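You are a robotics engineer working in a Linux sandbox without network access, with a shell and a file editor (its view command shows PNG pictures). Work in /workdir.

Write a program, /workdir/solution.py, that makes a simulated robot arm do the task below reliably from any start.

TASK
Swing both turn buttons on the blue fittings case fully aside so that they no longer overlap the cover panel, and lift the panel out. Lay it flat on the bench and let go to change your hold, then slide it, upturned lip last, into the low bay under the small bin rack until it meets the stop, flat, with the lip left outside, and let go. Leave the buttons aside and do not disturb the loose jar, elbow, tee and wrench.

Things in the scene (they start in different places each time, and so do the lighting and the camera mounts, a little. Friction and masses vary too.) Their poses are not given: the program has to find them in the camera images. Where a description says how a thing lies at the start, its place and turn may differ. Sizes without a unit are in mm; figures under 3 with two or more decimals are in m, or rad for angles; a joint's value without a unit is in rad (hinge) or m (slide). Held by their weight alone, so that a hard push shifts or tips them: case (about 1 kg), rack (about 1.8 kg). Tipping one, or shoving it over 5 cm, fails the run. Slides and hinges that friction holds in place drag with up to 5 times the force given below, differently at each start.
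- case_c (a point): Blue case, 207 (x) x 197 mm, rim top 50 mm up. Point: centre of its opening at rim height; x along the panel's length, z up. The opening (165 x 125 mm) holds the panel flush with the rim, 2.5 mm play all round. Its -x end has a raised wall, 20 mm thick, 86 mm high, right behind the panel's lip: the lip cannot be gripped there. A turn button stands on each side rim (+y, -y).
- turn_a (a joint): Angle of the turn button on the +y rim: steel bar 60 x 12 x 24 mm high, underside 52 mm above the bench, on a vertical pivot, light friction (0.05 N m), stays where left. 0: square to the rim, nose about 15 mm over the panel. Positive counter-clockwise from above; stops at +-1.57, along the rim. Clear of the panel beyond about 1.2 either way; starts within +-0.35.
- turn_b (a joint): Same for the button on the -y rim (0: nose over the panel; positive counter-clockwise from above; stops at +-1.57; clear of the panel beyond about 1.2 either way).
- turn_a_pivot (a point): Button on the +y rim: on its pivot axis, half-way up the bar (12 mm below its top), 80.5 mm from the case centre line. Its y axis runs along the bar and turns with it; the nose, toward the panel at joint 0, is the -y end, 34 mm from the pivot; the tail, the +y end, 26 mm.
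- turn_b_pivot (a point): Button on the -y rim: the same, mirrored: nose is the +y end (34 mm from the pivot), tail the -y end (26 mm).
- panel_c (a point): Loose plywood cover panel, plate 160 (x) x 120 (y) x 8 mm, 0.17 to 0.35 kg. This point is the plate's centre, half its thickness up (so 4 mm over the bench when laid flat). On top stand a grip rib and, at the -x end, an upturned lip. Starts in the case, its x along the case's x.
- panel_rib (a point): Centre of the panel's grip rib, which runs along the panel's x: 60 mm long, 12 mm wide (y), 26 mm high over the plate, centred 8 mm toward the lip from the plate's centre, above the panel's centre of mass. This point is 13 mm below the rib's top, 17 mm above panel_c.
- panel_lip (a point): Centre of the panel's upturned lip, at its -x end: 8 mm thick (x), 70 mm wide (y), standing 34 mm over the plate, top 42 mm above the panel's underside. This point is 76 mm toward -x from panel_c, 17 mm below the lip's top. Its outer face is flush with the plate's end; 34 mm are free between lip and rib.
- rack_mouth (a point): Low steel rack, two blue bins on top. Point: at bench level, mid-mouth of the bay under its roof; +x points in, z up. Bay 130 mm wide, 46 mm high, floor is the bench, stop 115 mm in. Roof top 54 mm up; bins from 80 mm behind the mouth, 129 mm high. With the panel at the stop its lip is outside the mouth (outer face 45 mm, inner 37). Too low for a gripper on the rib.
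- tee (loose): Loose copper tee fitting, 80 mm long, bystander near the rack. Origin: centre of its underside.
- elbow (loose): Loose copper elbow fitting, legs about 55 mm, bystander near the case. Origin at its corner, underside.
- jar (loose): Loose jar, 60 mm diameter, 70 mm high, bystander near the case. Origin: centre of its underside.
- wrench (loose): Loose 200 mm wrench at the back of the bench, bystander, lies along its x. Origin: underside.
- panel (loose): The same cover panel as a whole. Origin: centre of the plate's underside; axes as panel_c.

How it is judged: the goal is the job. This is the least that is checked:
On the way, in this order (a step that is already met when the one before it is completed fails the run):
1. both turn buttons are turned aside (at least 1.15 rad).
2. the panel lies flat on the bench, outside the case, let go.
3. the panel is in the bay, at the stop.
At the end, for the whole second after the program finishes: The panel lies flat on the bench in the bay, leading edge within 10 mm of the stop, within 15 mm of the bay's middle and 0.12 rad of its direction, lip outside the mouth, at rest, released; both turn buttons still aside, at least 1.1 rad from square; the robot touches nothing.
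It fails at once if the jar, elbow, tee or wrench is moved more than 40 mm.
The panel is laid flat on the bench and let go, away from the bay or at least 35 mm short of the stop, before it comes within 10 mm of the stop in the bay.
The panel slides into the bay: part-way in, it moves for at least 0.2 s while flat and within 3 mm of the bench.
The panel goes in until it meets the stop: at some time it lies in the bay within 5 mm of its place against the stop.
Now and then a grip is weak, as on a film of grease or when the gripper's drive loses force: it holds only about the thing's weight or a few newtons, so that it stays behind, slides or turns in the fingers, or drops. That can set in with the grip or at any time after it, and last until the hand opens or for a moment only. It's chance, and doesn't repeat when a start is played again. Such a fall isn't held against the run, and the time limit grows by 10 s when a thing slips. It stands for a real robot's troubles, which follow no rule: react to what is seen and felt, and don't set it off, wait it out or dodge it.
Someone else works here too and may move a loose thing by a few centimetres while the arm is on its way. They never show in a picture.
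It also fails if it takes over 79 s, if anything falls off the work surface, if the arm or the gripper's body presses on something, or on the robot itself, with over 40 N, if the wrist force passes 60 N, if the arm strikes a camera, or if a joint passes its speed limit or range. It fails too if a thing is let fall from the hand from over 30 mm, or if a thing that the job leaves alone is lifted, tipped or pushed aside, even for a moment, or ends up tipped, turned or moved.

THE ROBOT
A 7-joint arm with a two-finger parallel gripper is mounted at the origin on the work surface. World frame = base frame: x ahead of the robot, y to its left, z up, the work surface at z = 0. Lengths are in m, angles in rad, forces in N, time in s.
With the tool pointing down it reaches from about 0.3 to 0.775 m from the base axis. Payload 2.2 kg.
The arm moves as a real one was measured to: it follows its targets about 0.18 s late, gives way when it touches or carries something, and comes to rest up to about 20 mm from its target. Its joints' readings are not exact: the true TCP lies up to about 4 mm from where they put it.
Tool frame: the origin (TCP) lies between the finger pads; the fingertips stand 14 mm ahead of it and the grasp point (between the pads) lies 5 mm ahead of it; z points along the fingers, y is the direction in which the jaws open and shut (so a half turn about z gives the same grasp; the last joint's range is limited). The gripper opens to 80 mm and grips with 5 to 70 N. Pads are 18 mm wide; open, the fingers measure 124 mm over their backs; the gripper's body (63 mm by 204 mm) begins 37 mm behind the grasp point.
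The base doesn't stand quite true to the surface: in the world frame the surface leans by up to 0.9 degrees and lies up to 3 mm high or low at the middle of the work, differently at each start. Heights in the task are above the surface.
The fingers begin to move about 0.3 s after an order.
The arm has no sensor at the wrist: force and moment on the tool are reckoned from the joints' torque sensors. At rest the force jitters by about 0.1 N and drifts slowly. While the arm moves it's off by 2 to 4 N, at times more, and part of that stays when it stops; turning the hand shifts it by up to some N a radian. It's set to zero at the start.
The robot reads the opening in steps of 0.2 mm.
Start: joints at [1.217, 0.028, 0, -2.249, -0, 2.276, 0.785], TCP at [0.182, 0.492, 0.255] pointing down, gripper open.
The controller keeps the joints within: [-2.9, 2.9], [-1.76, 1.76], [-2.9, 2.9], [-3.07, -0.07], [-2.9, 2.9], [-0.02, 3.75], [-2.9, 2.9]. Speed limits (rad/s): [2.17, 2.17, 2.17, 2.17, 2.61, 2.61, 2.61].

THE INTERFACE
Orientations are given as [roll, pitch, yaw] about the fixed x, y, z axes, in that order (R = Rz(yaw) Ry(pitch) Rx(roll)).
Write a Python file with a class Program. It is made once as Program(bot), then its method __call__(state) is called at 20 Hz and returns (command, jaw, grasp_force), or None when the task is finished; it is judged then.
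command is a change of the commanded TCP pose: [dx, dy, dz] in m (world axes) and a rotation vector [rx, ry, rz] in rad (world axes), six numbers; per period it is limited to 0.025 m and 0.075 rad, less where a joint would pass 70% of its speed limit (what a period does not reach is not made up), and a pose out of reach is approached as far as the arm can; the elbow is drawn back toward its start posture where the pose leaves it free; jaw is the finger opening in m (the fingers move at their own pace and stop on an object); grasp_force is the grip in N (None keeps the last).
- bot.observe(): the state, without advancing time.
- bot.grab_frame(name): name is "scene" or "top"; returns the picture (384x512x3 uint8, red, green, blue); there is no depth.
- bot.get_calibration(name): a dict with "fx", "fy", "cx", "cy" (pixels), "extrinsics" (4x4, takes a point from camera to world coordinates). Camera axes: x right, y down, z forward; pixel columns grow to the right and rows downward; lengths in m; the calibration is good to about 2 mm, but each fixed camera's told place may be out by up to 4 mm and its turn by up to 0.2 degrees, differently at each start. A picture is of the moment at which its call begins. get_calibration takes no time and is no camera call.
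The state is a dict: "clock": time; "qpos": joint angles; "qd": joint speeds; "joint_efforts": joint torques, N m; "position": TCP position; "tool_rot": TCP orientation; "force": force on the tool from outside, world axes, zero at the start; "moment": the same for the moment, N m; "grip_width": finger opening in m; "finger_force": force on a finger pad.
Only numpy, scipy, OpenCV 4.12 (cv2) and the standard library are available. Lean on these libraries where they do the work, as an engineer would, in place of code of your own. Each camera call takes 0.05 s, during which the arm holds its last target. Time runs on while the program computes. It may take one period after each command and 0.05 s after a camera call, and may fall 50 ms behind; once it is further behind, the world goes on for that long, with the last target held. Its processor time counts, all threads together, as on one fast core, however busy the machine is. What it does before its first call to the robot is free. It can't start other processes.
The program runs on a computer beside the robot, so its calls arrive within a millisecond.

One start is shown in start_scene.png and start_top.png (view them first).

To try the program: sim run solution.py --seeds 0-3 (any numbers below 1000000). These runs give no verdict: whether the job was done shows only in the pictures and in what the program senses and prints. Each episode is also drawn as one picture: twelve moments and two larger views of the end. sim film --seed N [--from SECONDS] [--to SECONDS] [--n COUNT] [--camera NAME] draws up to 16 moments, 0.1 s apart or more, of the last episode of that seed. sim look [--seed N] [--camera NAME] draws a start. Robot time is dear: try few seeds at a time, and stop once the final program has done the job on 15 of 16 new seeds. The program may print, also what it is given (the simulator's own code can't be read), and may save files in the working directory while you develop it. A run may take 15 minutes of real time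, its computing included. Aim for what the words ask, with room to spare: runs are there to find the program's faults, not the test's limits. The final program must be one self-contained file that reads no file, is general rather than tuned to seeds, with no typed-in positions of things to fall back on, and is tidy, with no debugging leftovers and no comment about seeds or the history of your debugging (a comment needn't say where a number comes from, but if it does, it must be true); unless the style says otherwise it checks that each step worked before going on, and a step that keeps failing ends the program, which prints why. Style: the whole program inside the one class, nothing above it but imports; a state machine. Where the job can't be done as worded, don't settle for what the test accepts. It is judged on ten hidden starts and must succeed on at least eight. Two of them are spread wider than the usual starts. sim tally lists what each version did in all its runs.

View /workdir/start_scene.png

View /workdir/start_top.png

```bash
cd /workdir; ls -la; sim --help; sim run --help; sim look --help; sim film --help; nproc; python3 -c "import cv2, scipy; print(cv2.__version__, scipy.__version__)"
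```

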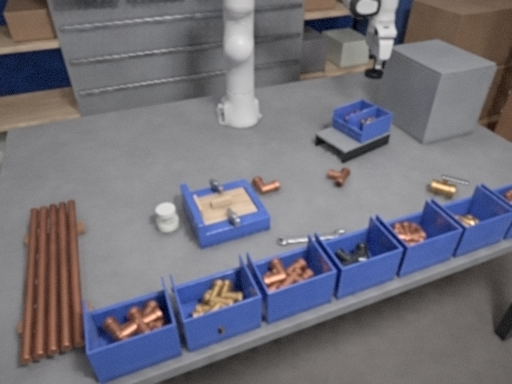

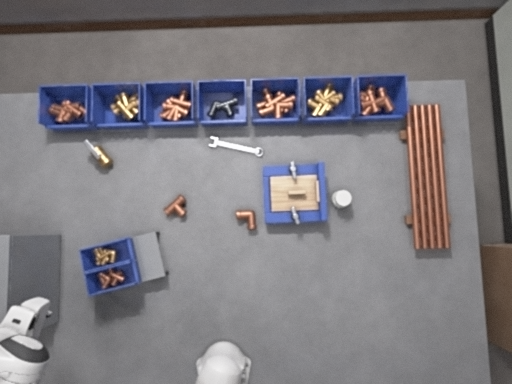

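```text
total 536
drwxr-xr-x  3 agent agent   4096 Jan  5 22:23 .
drwxr-xr-x 23 root  root    4096 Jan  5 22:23 ..
drwxr-xr-x  2 agent agent   4096 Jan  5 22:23 pics
-rw-r--r--  1 agent agent 273009 Jan  1  1970 start_scene.png
-rw-r--r--  1 agent agent 261089 Jan  1  1970 start_top.png
usage: sim [-h] {run,look,film,tally} ...

positional arguments:
  {run,look,film,tally}

options:
  -h, --help            show this help message and exit
usage: sim run [-h] [--seeds SEEDS] [--film] program

positional arguments:
  program

options:
  -h, --help     show this help message and exit
  --seeds SEEDS
  --film
usage: sim look [-h] [--seed SEED] [--camera CAMERA]

options:
  -h, --help       show this help message and exit
  --seed SEED
  --camera CAMERA
usage: sim film [-h] [--seed SEED] [--from START] [--to STOP] [--n N]
                [--camera CAMERA]

options:
  -h, --help       show this help message and exit
  --seed SEED
  --from START
  --to STOP
  --n N
  --camera CAMERA
4
4.12.0 1.16.1
```

```bash
cd /workdir; mkdir -p data; cat > grab.py <<'E'
import numpy as np, pickle, os, time
class Program:
    def __init__(s,bot): s.bot=bot
    def __call__(s,st):
        d={'st':st}
        for c in('scene','top'):
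            d[c]=[s.bot.grab_frame(c) for _ in range(3)]; d[c+'_cal']=s.bot.get_calibration(c)
        n='data/g_%.5f.pkl'%d['top_cal']['extrinsics'][0][3]
        pickle.dump(d,open(n,'wb')); print(n)
        return None
E
time sim run grab.py --seeds 0-15; ls data pics; sim tally
```

```text
seed 0: ran (1.6 s)
  peaks (forces smoothed over 0.04 s; joint_speed as a share of its limit): {'wrist_N': 0.03, 'joint_speed': 0.0}
  printed:
    data/g_0.43841.pkl
seed 1: ran (1.6 s)
  peaks (forces smoothed over 0.04 s; joint_speed as a share of its limit): {'wrist_N': 0.07, 'joint_speed': 0.0}
  printed:
    data/g_0.44017.pkl
seed 2: ran (1.6 s)
  peaks (forces smoothed over 0.04 s; joint_speed as a share of its limit): {'wrist_N': 0.07, 'joint_speed': 0.0}
  printed:
    data/g_0.42905.pkl
seed 3: ran (1.6 s)
  peaks (forces smoothed over 0.04 s; joint_speed as a share of its limit): {'wrist_N': 0.06, 'joint_speed': 0.0}
  printed:
    data/g_0.42539.pkl
seed 4: ran (1.6 s)
  peaks (forces smoothed over 0.04 s; joint_speed as a share of its limit): {'wrist_N': 0.04, 'joint_speed': 0.0}
  printed:
    data/g_0.43589.pkl
seed 5: ran (1.6 s)
  peaks (forces smoothed over 0.04 s; joint_speed as a share of its limit): {'wrist_N': 0.03, 'joint_speed': 0.0}
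  printed:
    data/g_0.43232.pkl
seed 6: ran (1.6 s)
  peaks (forces smoothed over 0.04 s; joint_speed as a share of its limit): {'wrist_N': 0.06, 'joint_speed': 0.0}
  printed:
    data/g_0.47467.pkl
seed 7: ran (1.6 s)
  peaks (forces smoothed over 0.04 s; joint_speed as a share of its limit): {'wrist_N': 0.04, 'joint_speed': 0.0}
  printed:
    data/g_0.41075.pkl
seed 8: ran (1.6 s)
  peaks (forces smoothed over 0.04 s; joint_speed as a share of its limit): {'wrist_N': 0.05, 'joint_speed': 0.0}
  printed:
    data/g_0.46115.pkl
seed 9: ran (1.6 s)
  peaks (forces smoothed over 0.04 s; joint_speed as a share of its limit): {'wrist_N': 0.05, 'joint_speed': 0.0}
  printed:
    data/g_0.44504.pkl
seed 10: ran (1.6 s)
  peaks (forces smoothed over 0.04 s; joint_speed as a share of its limit): {'wrist_N': 0.04, 'joint_speed': 0.0}
  printed:
    data/g_0.47282.pkl
seed 11: ran (1.6 s)
  peaks (forces smoothed over 0.04 s; joint_speed as a share of its limit): {'wrist_N': 0.03, 'joint_speed': 0.0}
  printed:
    data/g_0.42195.pkl
seed 12: ran (1.6 s)
  peaks (forces smoothed over 0.04 s; joint_speed as a share of its limit): {'wrist_N': 0.05, 'joint_speed': 0.0}
  printed:
    data/g_0.42910.pkl
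seed 13: ran (1.6 s)
  peaks (forces smoothed over 0.04 s; joint_speed as a share of its limit): {'wrist_N': 0.04, 'joint_speed': 0.0}
  printed:
    data/g_0.46838.pkl
seed 14: ran (1.6 s)
  peaks (forces smoothed over 0.04 s; joint_speed as a share of its limit): {'wrist_N': 0.04, 'joint_speed': 0.0}
  printed:
    data/g_0.44391.pkl
seed 15: ran (1.6 s)
  peaks (forces smoothed over 0.04 s; joint_speed as a share of its limit): {'wrist_N': 0.03, 'joint_speed': 0.0}
  printed:
    data/g_0.42460.pkl
16 run
data:
g_0.41075.pkl
g_0.42195.pkl
g_0.42460.pkl
g_0.42539.pkl
g_0.42905.pkl
g_0.42910.pkl
g_0.43232.pkl
g_0.43589.pkl
g_0.43841.pkl
g_0.44017.pkl
g_0.44391.pkl
g_0.44504.pkl
g_0.46115.pkl
g_0.46838.pkl
g_0.47282.pkl
g_0.47467.pkl

pics:
version 1, grab.py: 16 runs, on seeds 0-15; peak wrist force 0 N, highest fall 0 mm, largest shift of a thing to be left alone 0 mm
The program as it stands hasn't run.

real	0m21.669s
user	0m0.026s
sys	0m0.008s
```

```bash
cd /workdir; i=0; for n in 43841 44017 42905 42539 43589 43232 47467 41075 46115 44504 47282 42195 42910 46838 44391 42460; do mv data/g_0.$n.pkl data/s$i.pkl; i=$((i+1)); done
cat > v.py <<'E'
import pickle,numpy as np,cv2
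np.set_printoptions(precision=4,suppress=True)
D=[pickle.load(open(f'data/s{i}.pkl','rb')) for i in range(16)]
print(D[0]['st']);
for i in(0,1):print(D[i]['top_cal'],D[i]['scene_cal'])
print(np.std(D[0]['top'][0].astype(float)-D[0]['top'][1]))
for c in('top','scene'):
  cv2.imwrite(f'm_{c}.png',np.vstack([np.hstack([D[r*4+k][c][0] for k in range(4)]) for r in range(4)])[...,::-1])
E
python3 v.py
```

View /workdir/m_top.png

View /workdir/m_scene.png

```text
{'clock': 0.0, 'qpos': array([ 1.2169,  0.0324,  0.0001, -2.2493, -0.    ,  2.2766,  0.7854]), 'qd': array([-0.0024, -0.0011, -0.0018,  0.0008,  0.0014,  0.0034,  0.0002]), 'joint_efforts': array([ -0.096 , -30.148 ,  -0.0609,  21.3844,   0.4733,   2.4329,
         0.0292]), 'position': array([0.1817, 0.492 , 0.2521]), 'tool_rot': array([-3.1416,  0.0051,  1.217 ]), 'force': array([0., 0., 0.]), 'moment': array([-0.0024, -0.0016, -0.0037]), 'finger_force': 0.0, 'grip_width': 0.08058499999999999}
{'fx': 381.9711959840291, 'fy': 381.9711959840291, 'cx': 256.23851017427955, 'cy': 192.36846202615052, 'extrinsics': array([[-0.0059, -0.995 ,  0.0996,  0.4384],
       [-1.    ,  0.0065,  0.006 , -0.1628],
       [-0.0066, -0.0996, -0.995 ,  1.3592],
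       [ 0.    ,  0.    ,  0.    ,  1.    ]])} {'fx': 405.3193909122694, 'fy': 405.3193909122694, 'cx': 261.9101094468376, 'cy': 190.31181933744548, 'extrinsics': array([[ 0.3829,  0.5759, -0.7224,  1.4231],
       [ 0.9237, -0.2292,  0.3069, -0.5081],
       [ 0.0111, -0.7848, -0.6197,  0.8093],
       [ 0.    ,  0.    ,  0.    ,  1.    ]])}
{'fx': 381.9711959840291, 'fy': 381.9711959840291, 'cx': 256.23851017427955, 'cy': 192.36846202615052, 'extrinsics': array([[-0.0202, -0.9952,  0.0956,  0.4402],
       [-0.9998,  0.0202, -0.0009, -0.1405],
       [-0.001 , -0.0956, -0.9954,  1.3807],
       [ 0.    ,  0.    ,  0.    ,  1.    ]])} {'fx': 405.3193909122694, 'fy': 405.3193909122694, 'cx': 261.9101094468376, 'cy': 190.31181933744548, 'extrinsics': array([[ 0.407 ,  0.5404, -0.7365,  1.4343],
       [ 0.9134, -0.2394,  0.3291, -0.5227],
       [ 0.0015, -0.8067, -0.591 ,  0.7628],
       [ 0.    ,  0.    ,  0.    ,  1.    ]])}
2.7275800294961914
```

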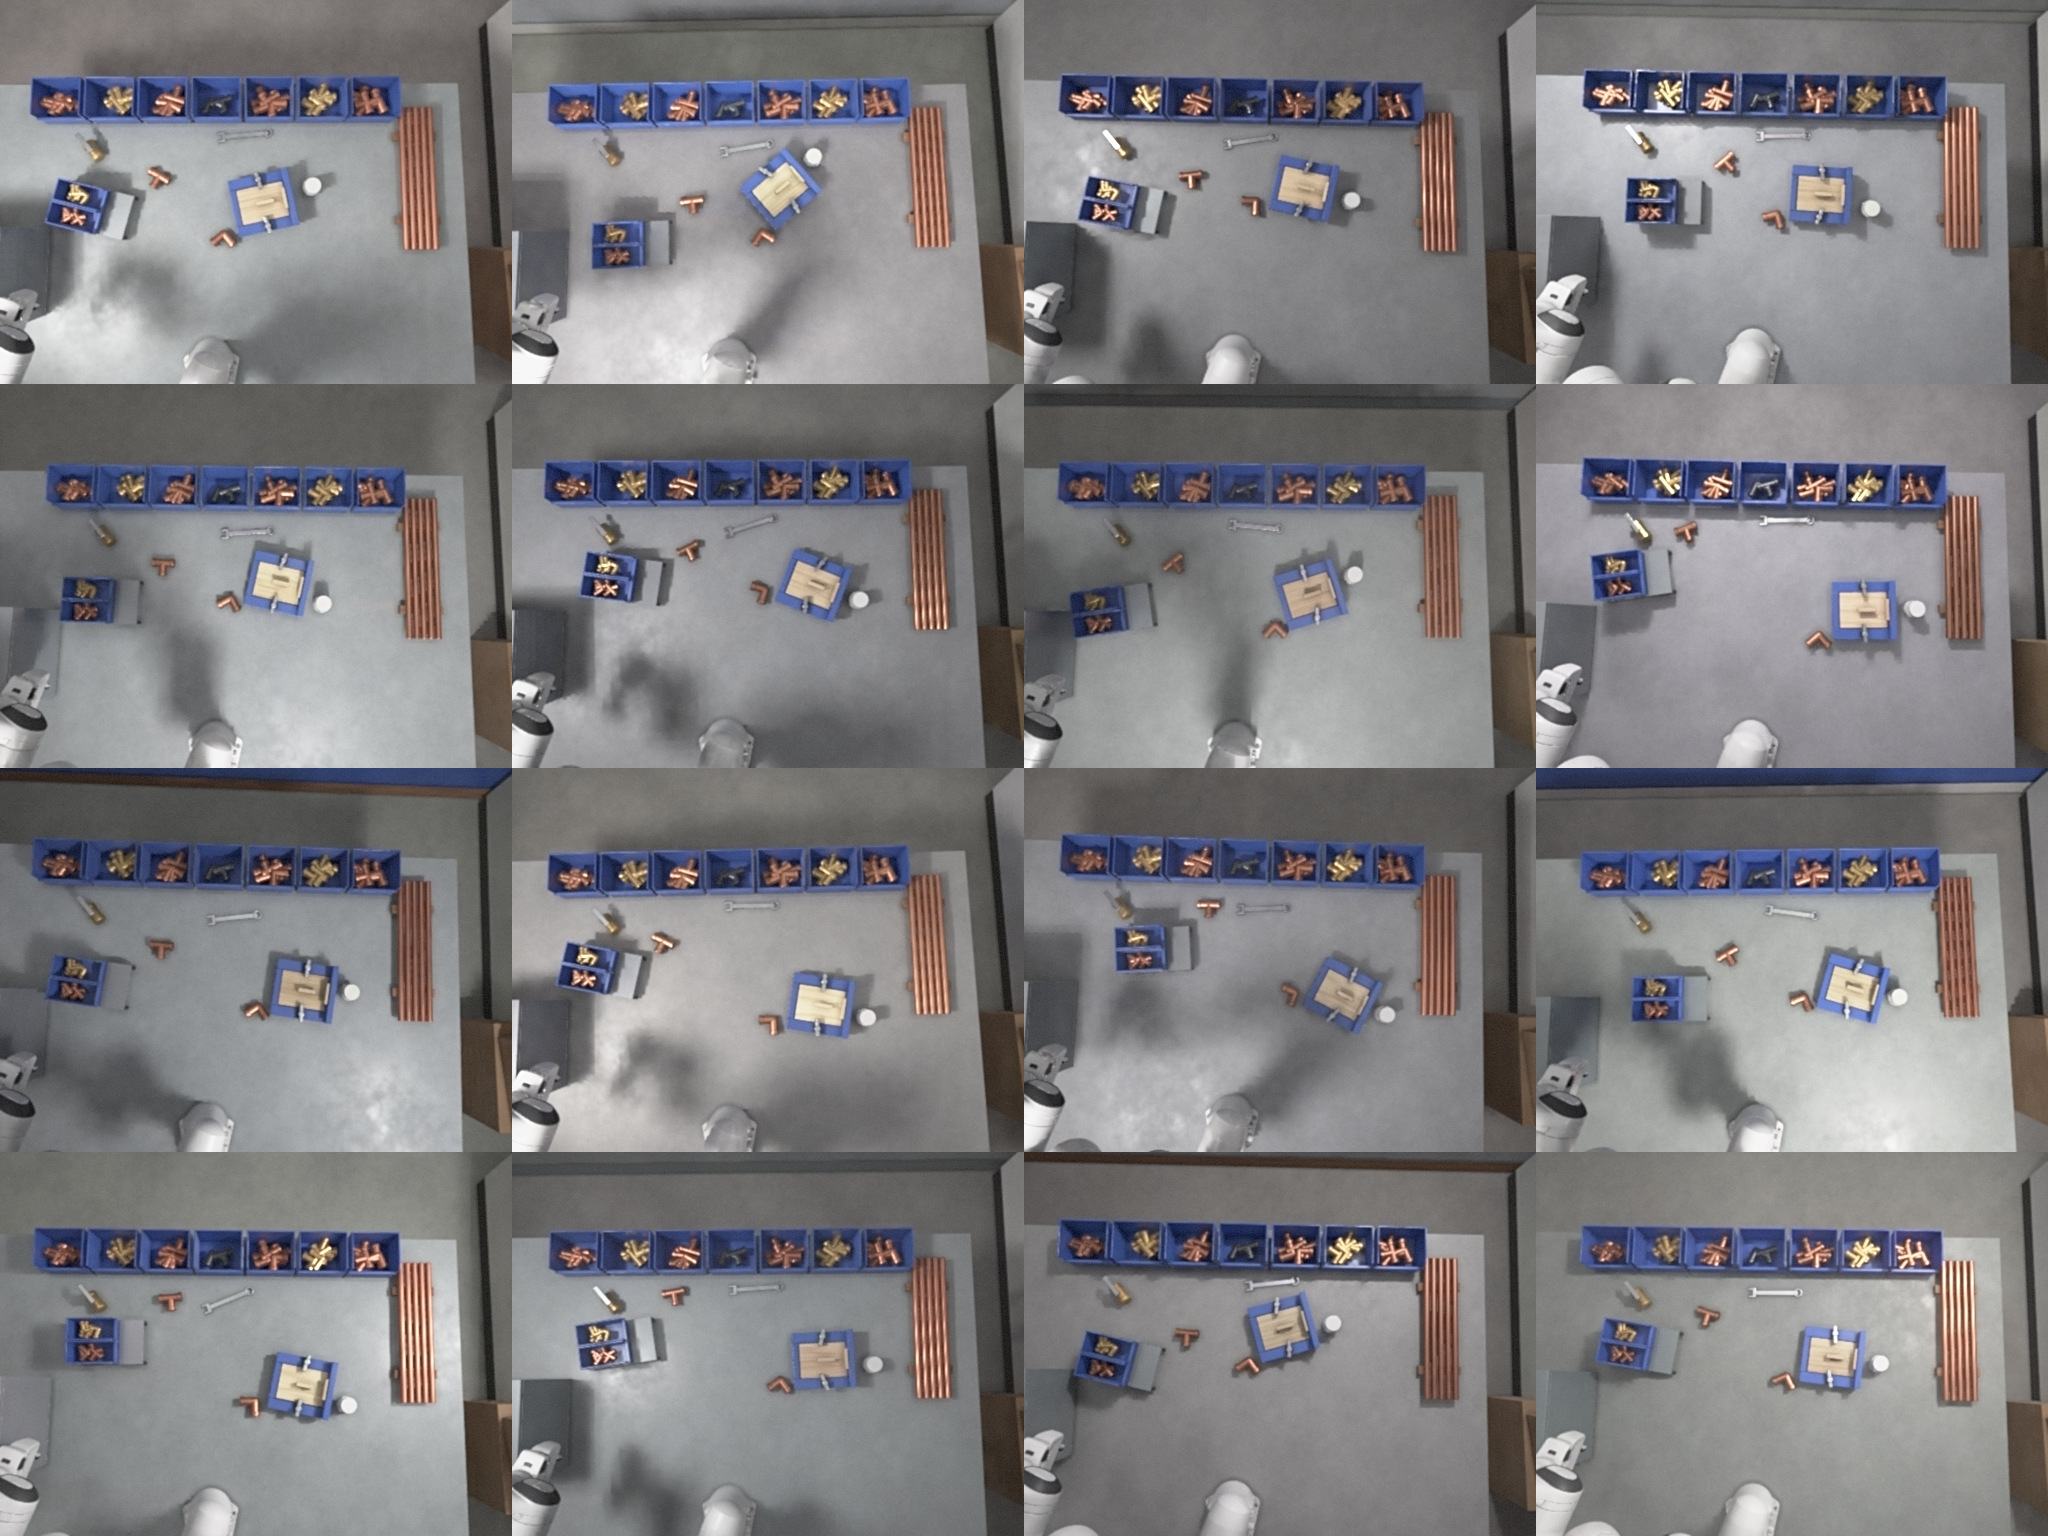

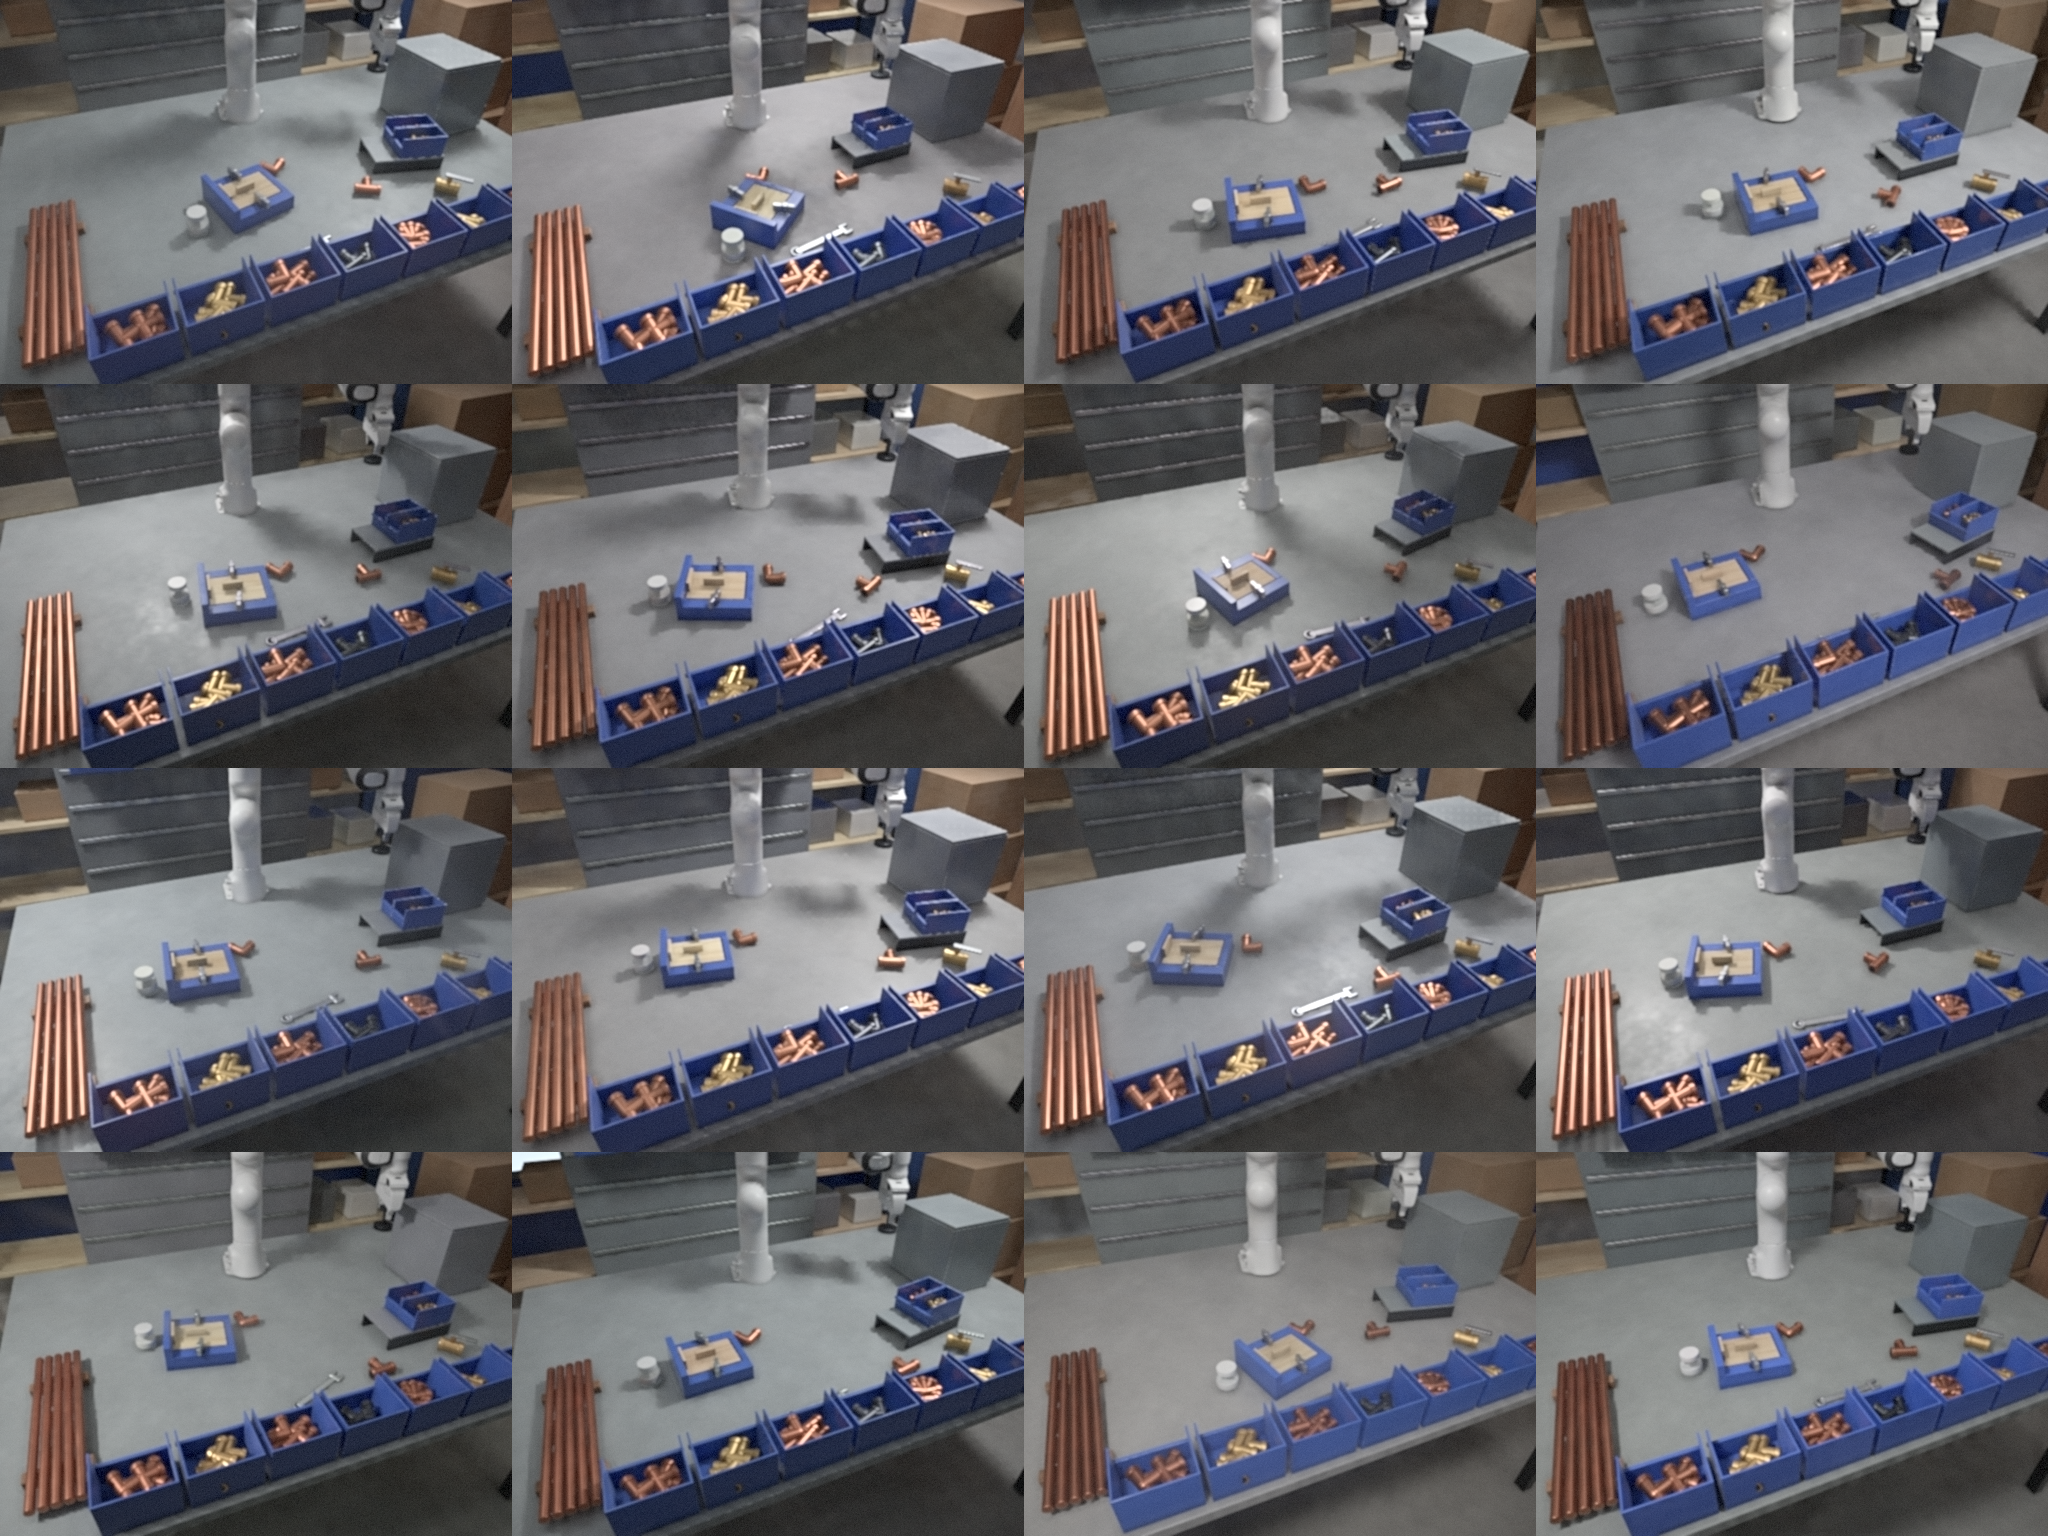

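```bash
cd /workdir; cat > v2.py <<'E'
import pickle,numpy as np,cv2
D=[pickle.load(open(f'data/s{i}.pkl','rb')) for i in range(16)]
def crop(i,c,u,v,r=52):
    im=np.mean(D[i][c],0).astype(np.uint8)
    return cv2.resize(im[v-r:v+r,u-r:u+r],None,fx=5,fy=5,interpolation=cv2.INTER_CUBIC)
rows=[np.hstack([crop(0,'top',263,202),crop(0,'scene',247,197),crop(0,'top',92,208),crop(0,'scene',404,143)]),
np.hstack([crop(4,'top',280,197),crop(4,'scene',237,210),crop(4,'top',100,216),crop(4,'scene',394,146)]),
np.hstack([crop(3,'top',285,196),crop(3,'scene',240,200),crop(3,'top',130,202),crop(3,'scene',384,146)])]
cv2.imwrite('z.png',np.vstack(rows)[...,::-1])
E
python3 v2.py
```

View /workdir/z.png

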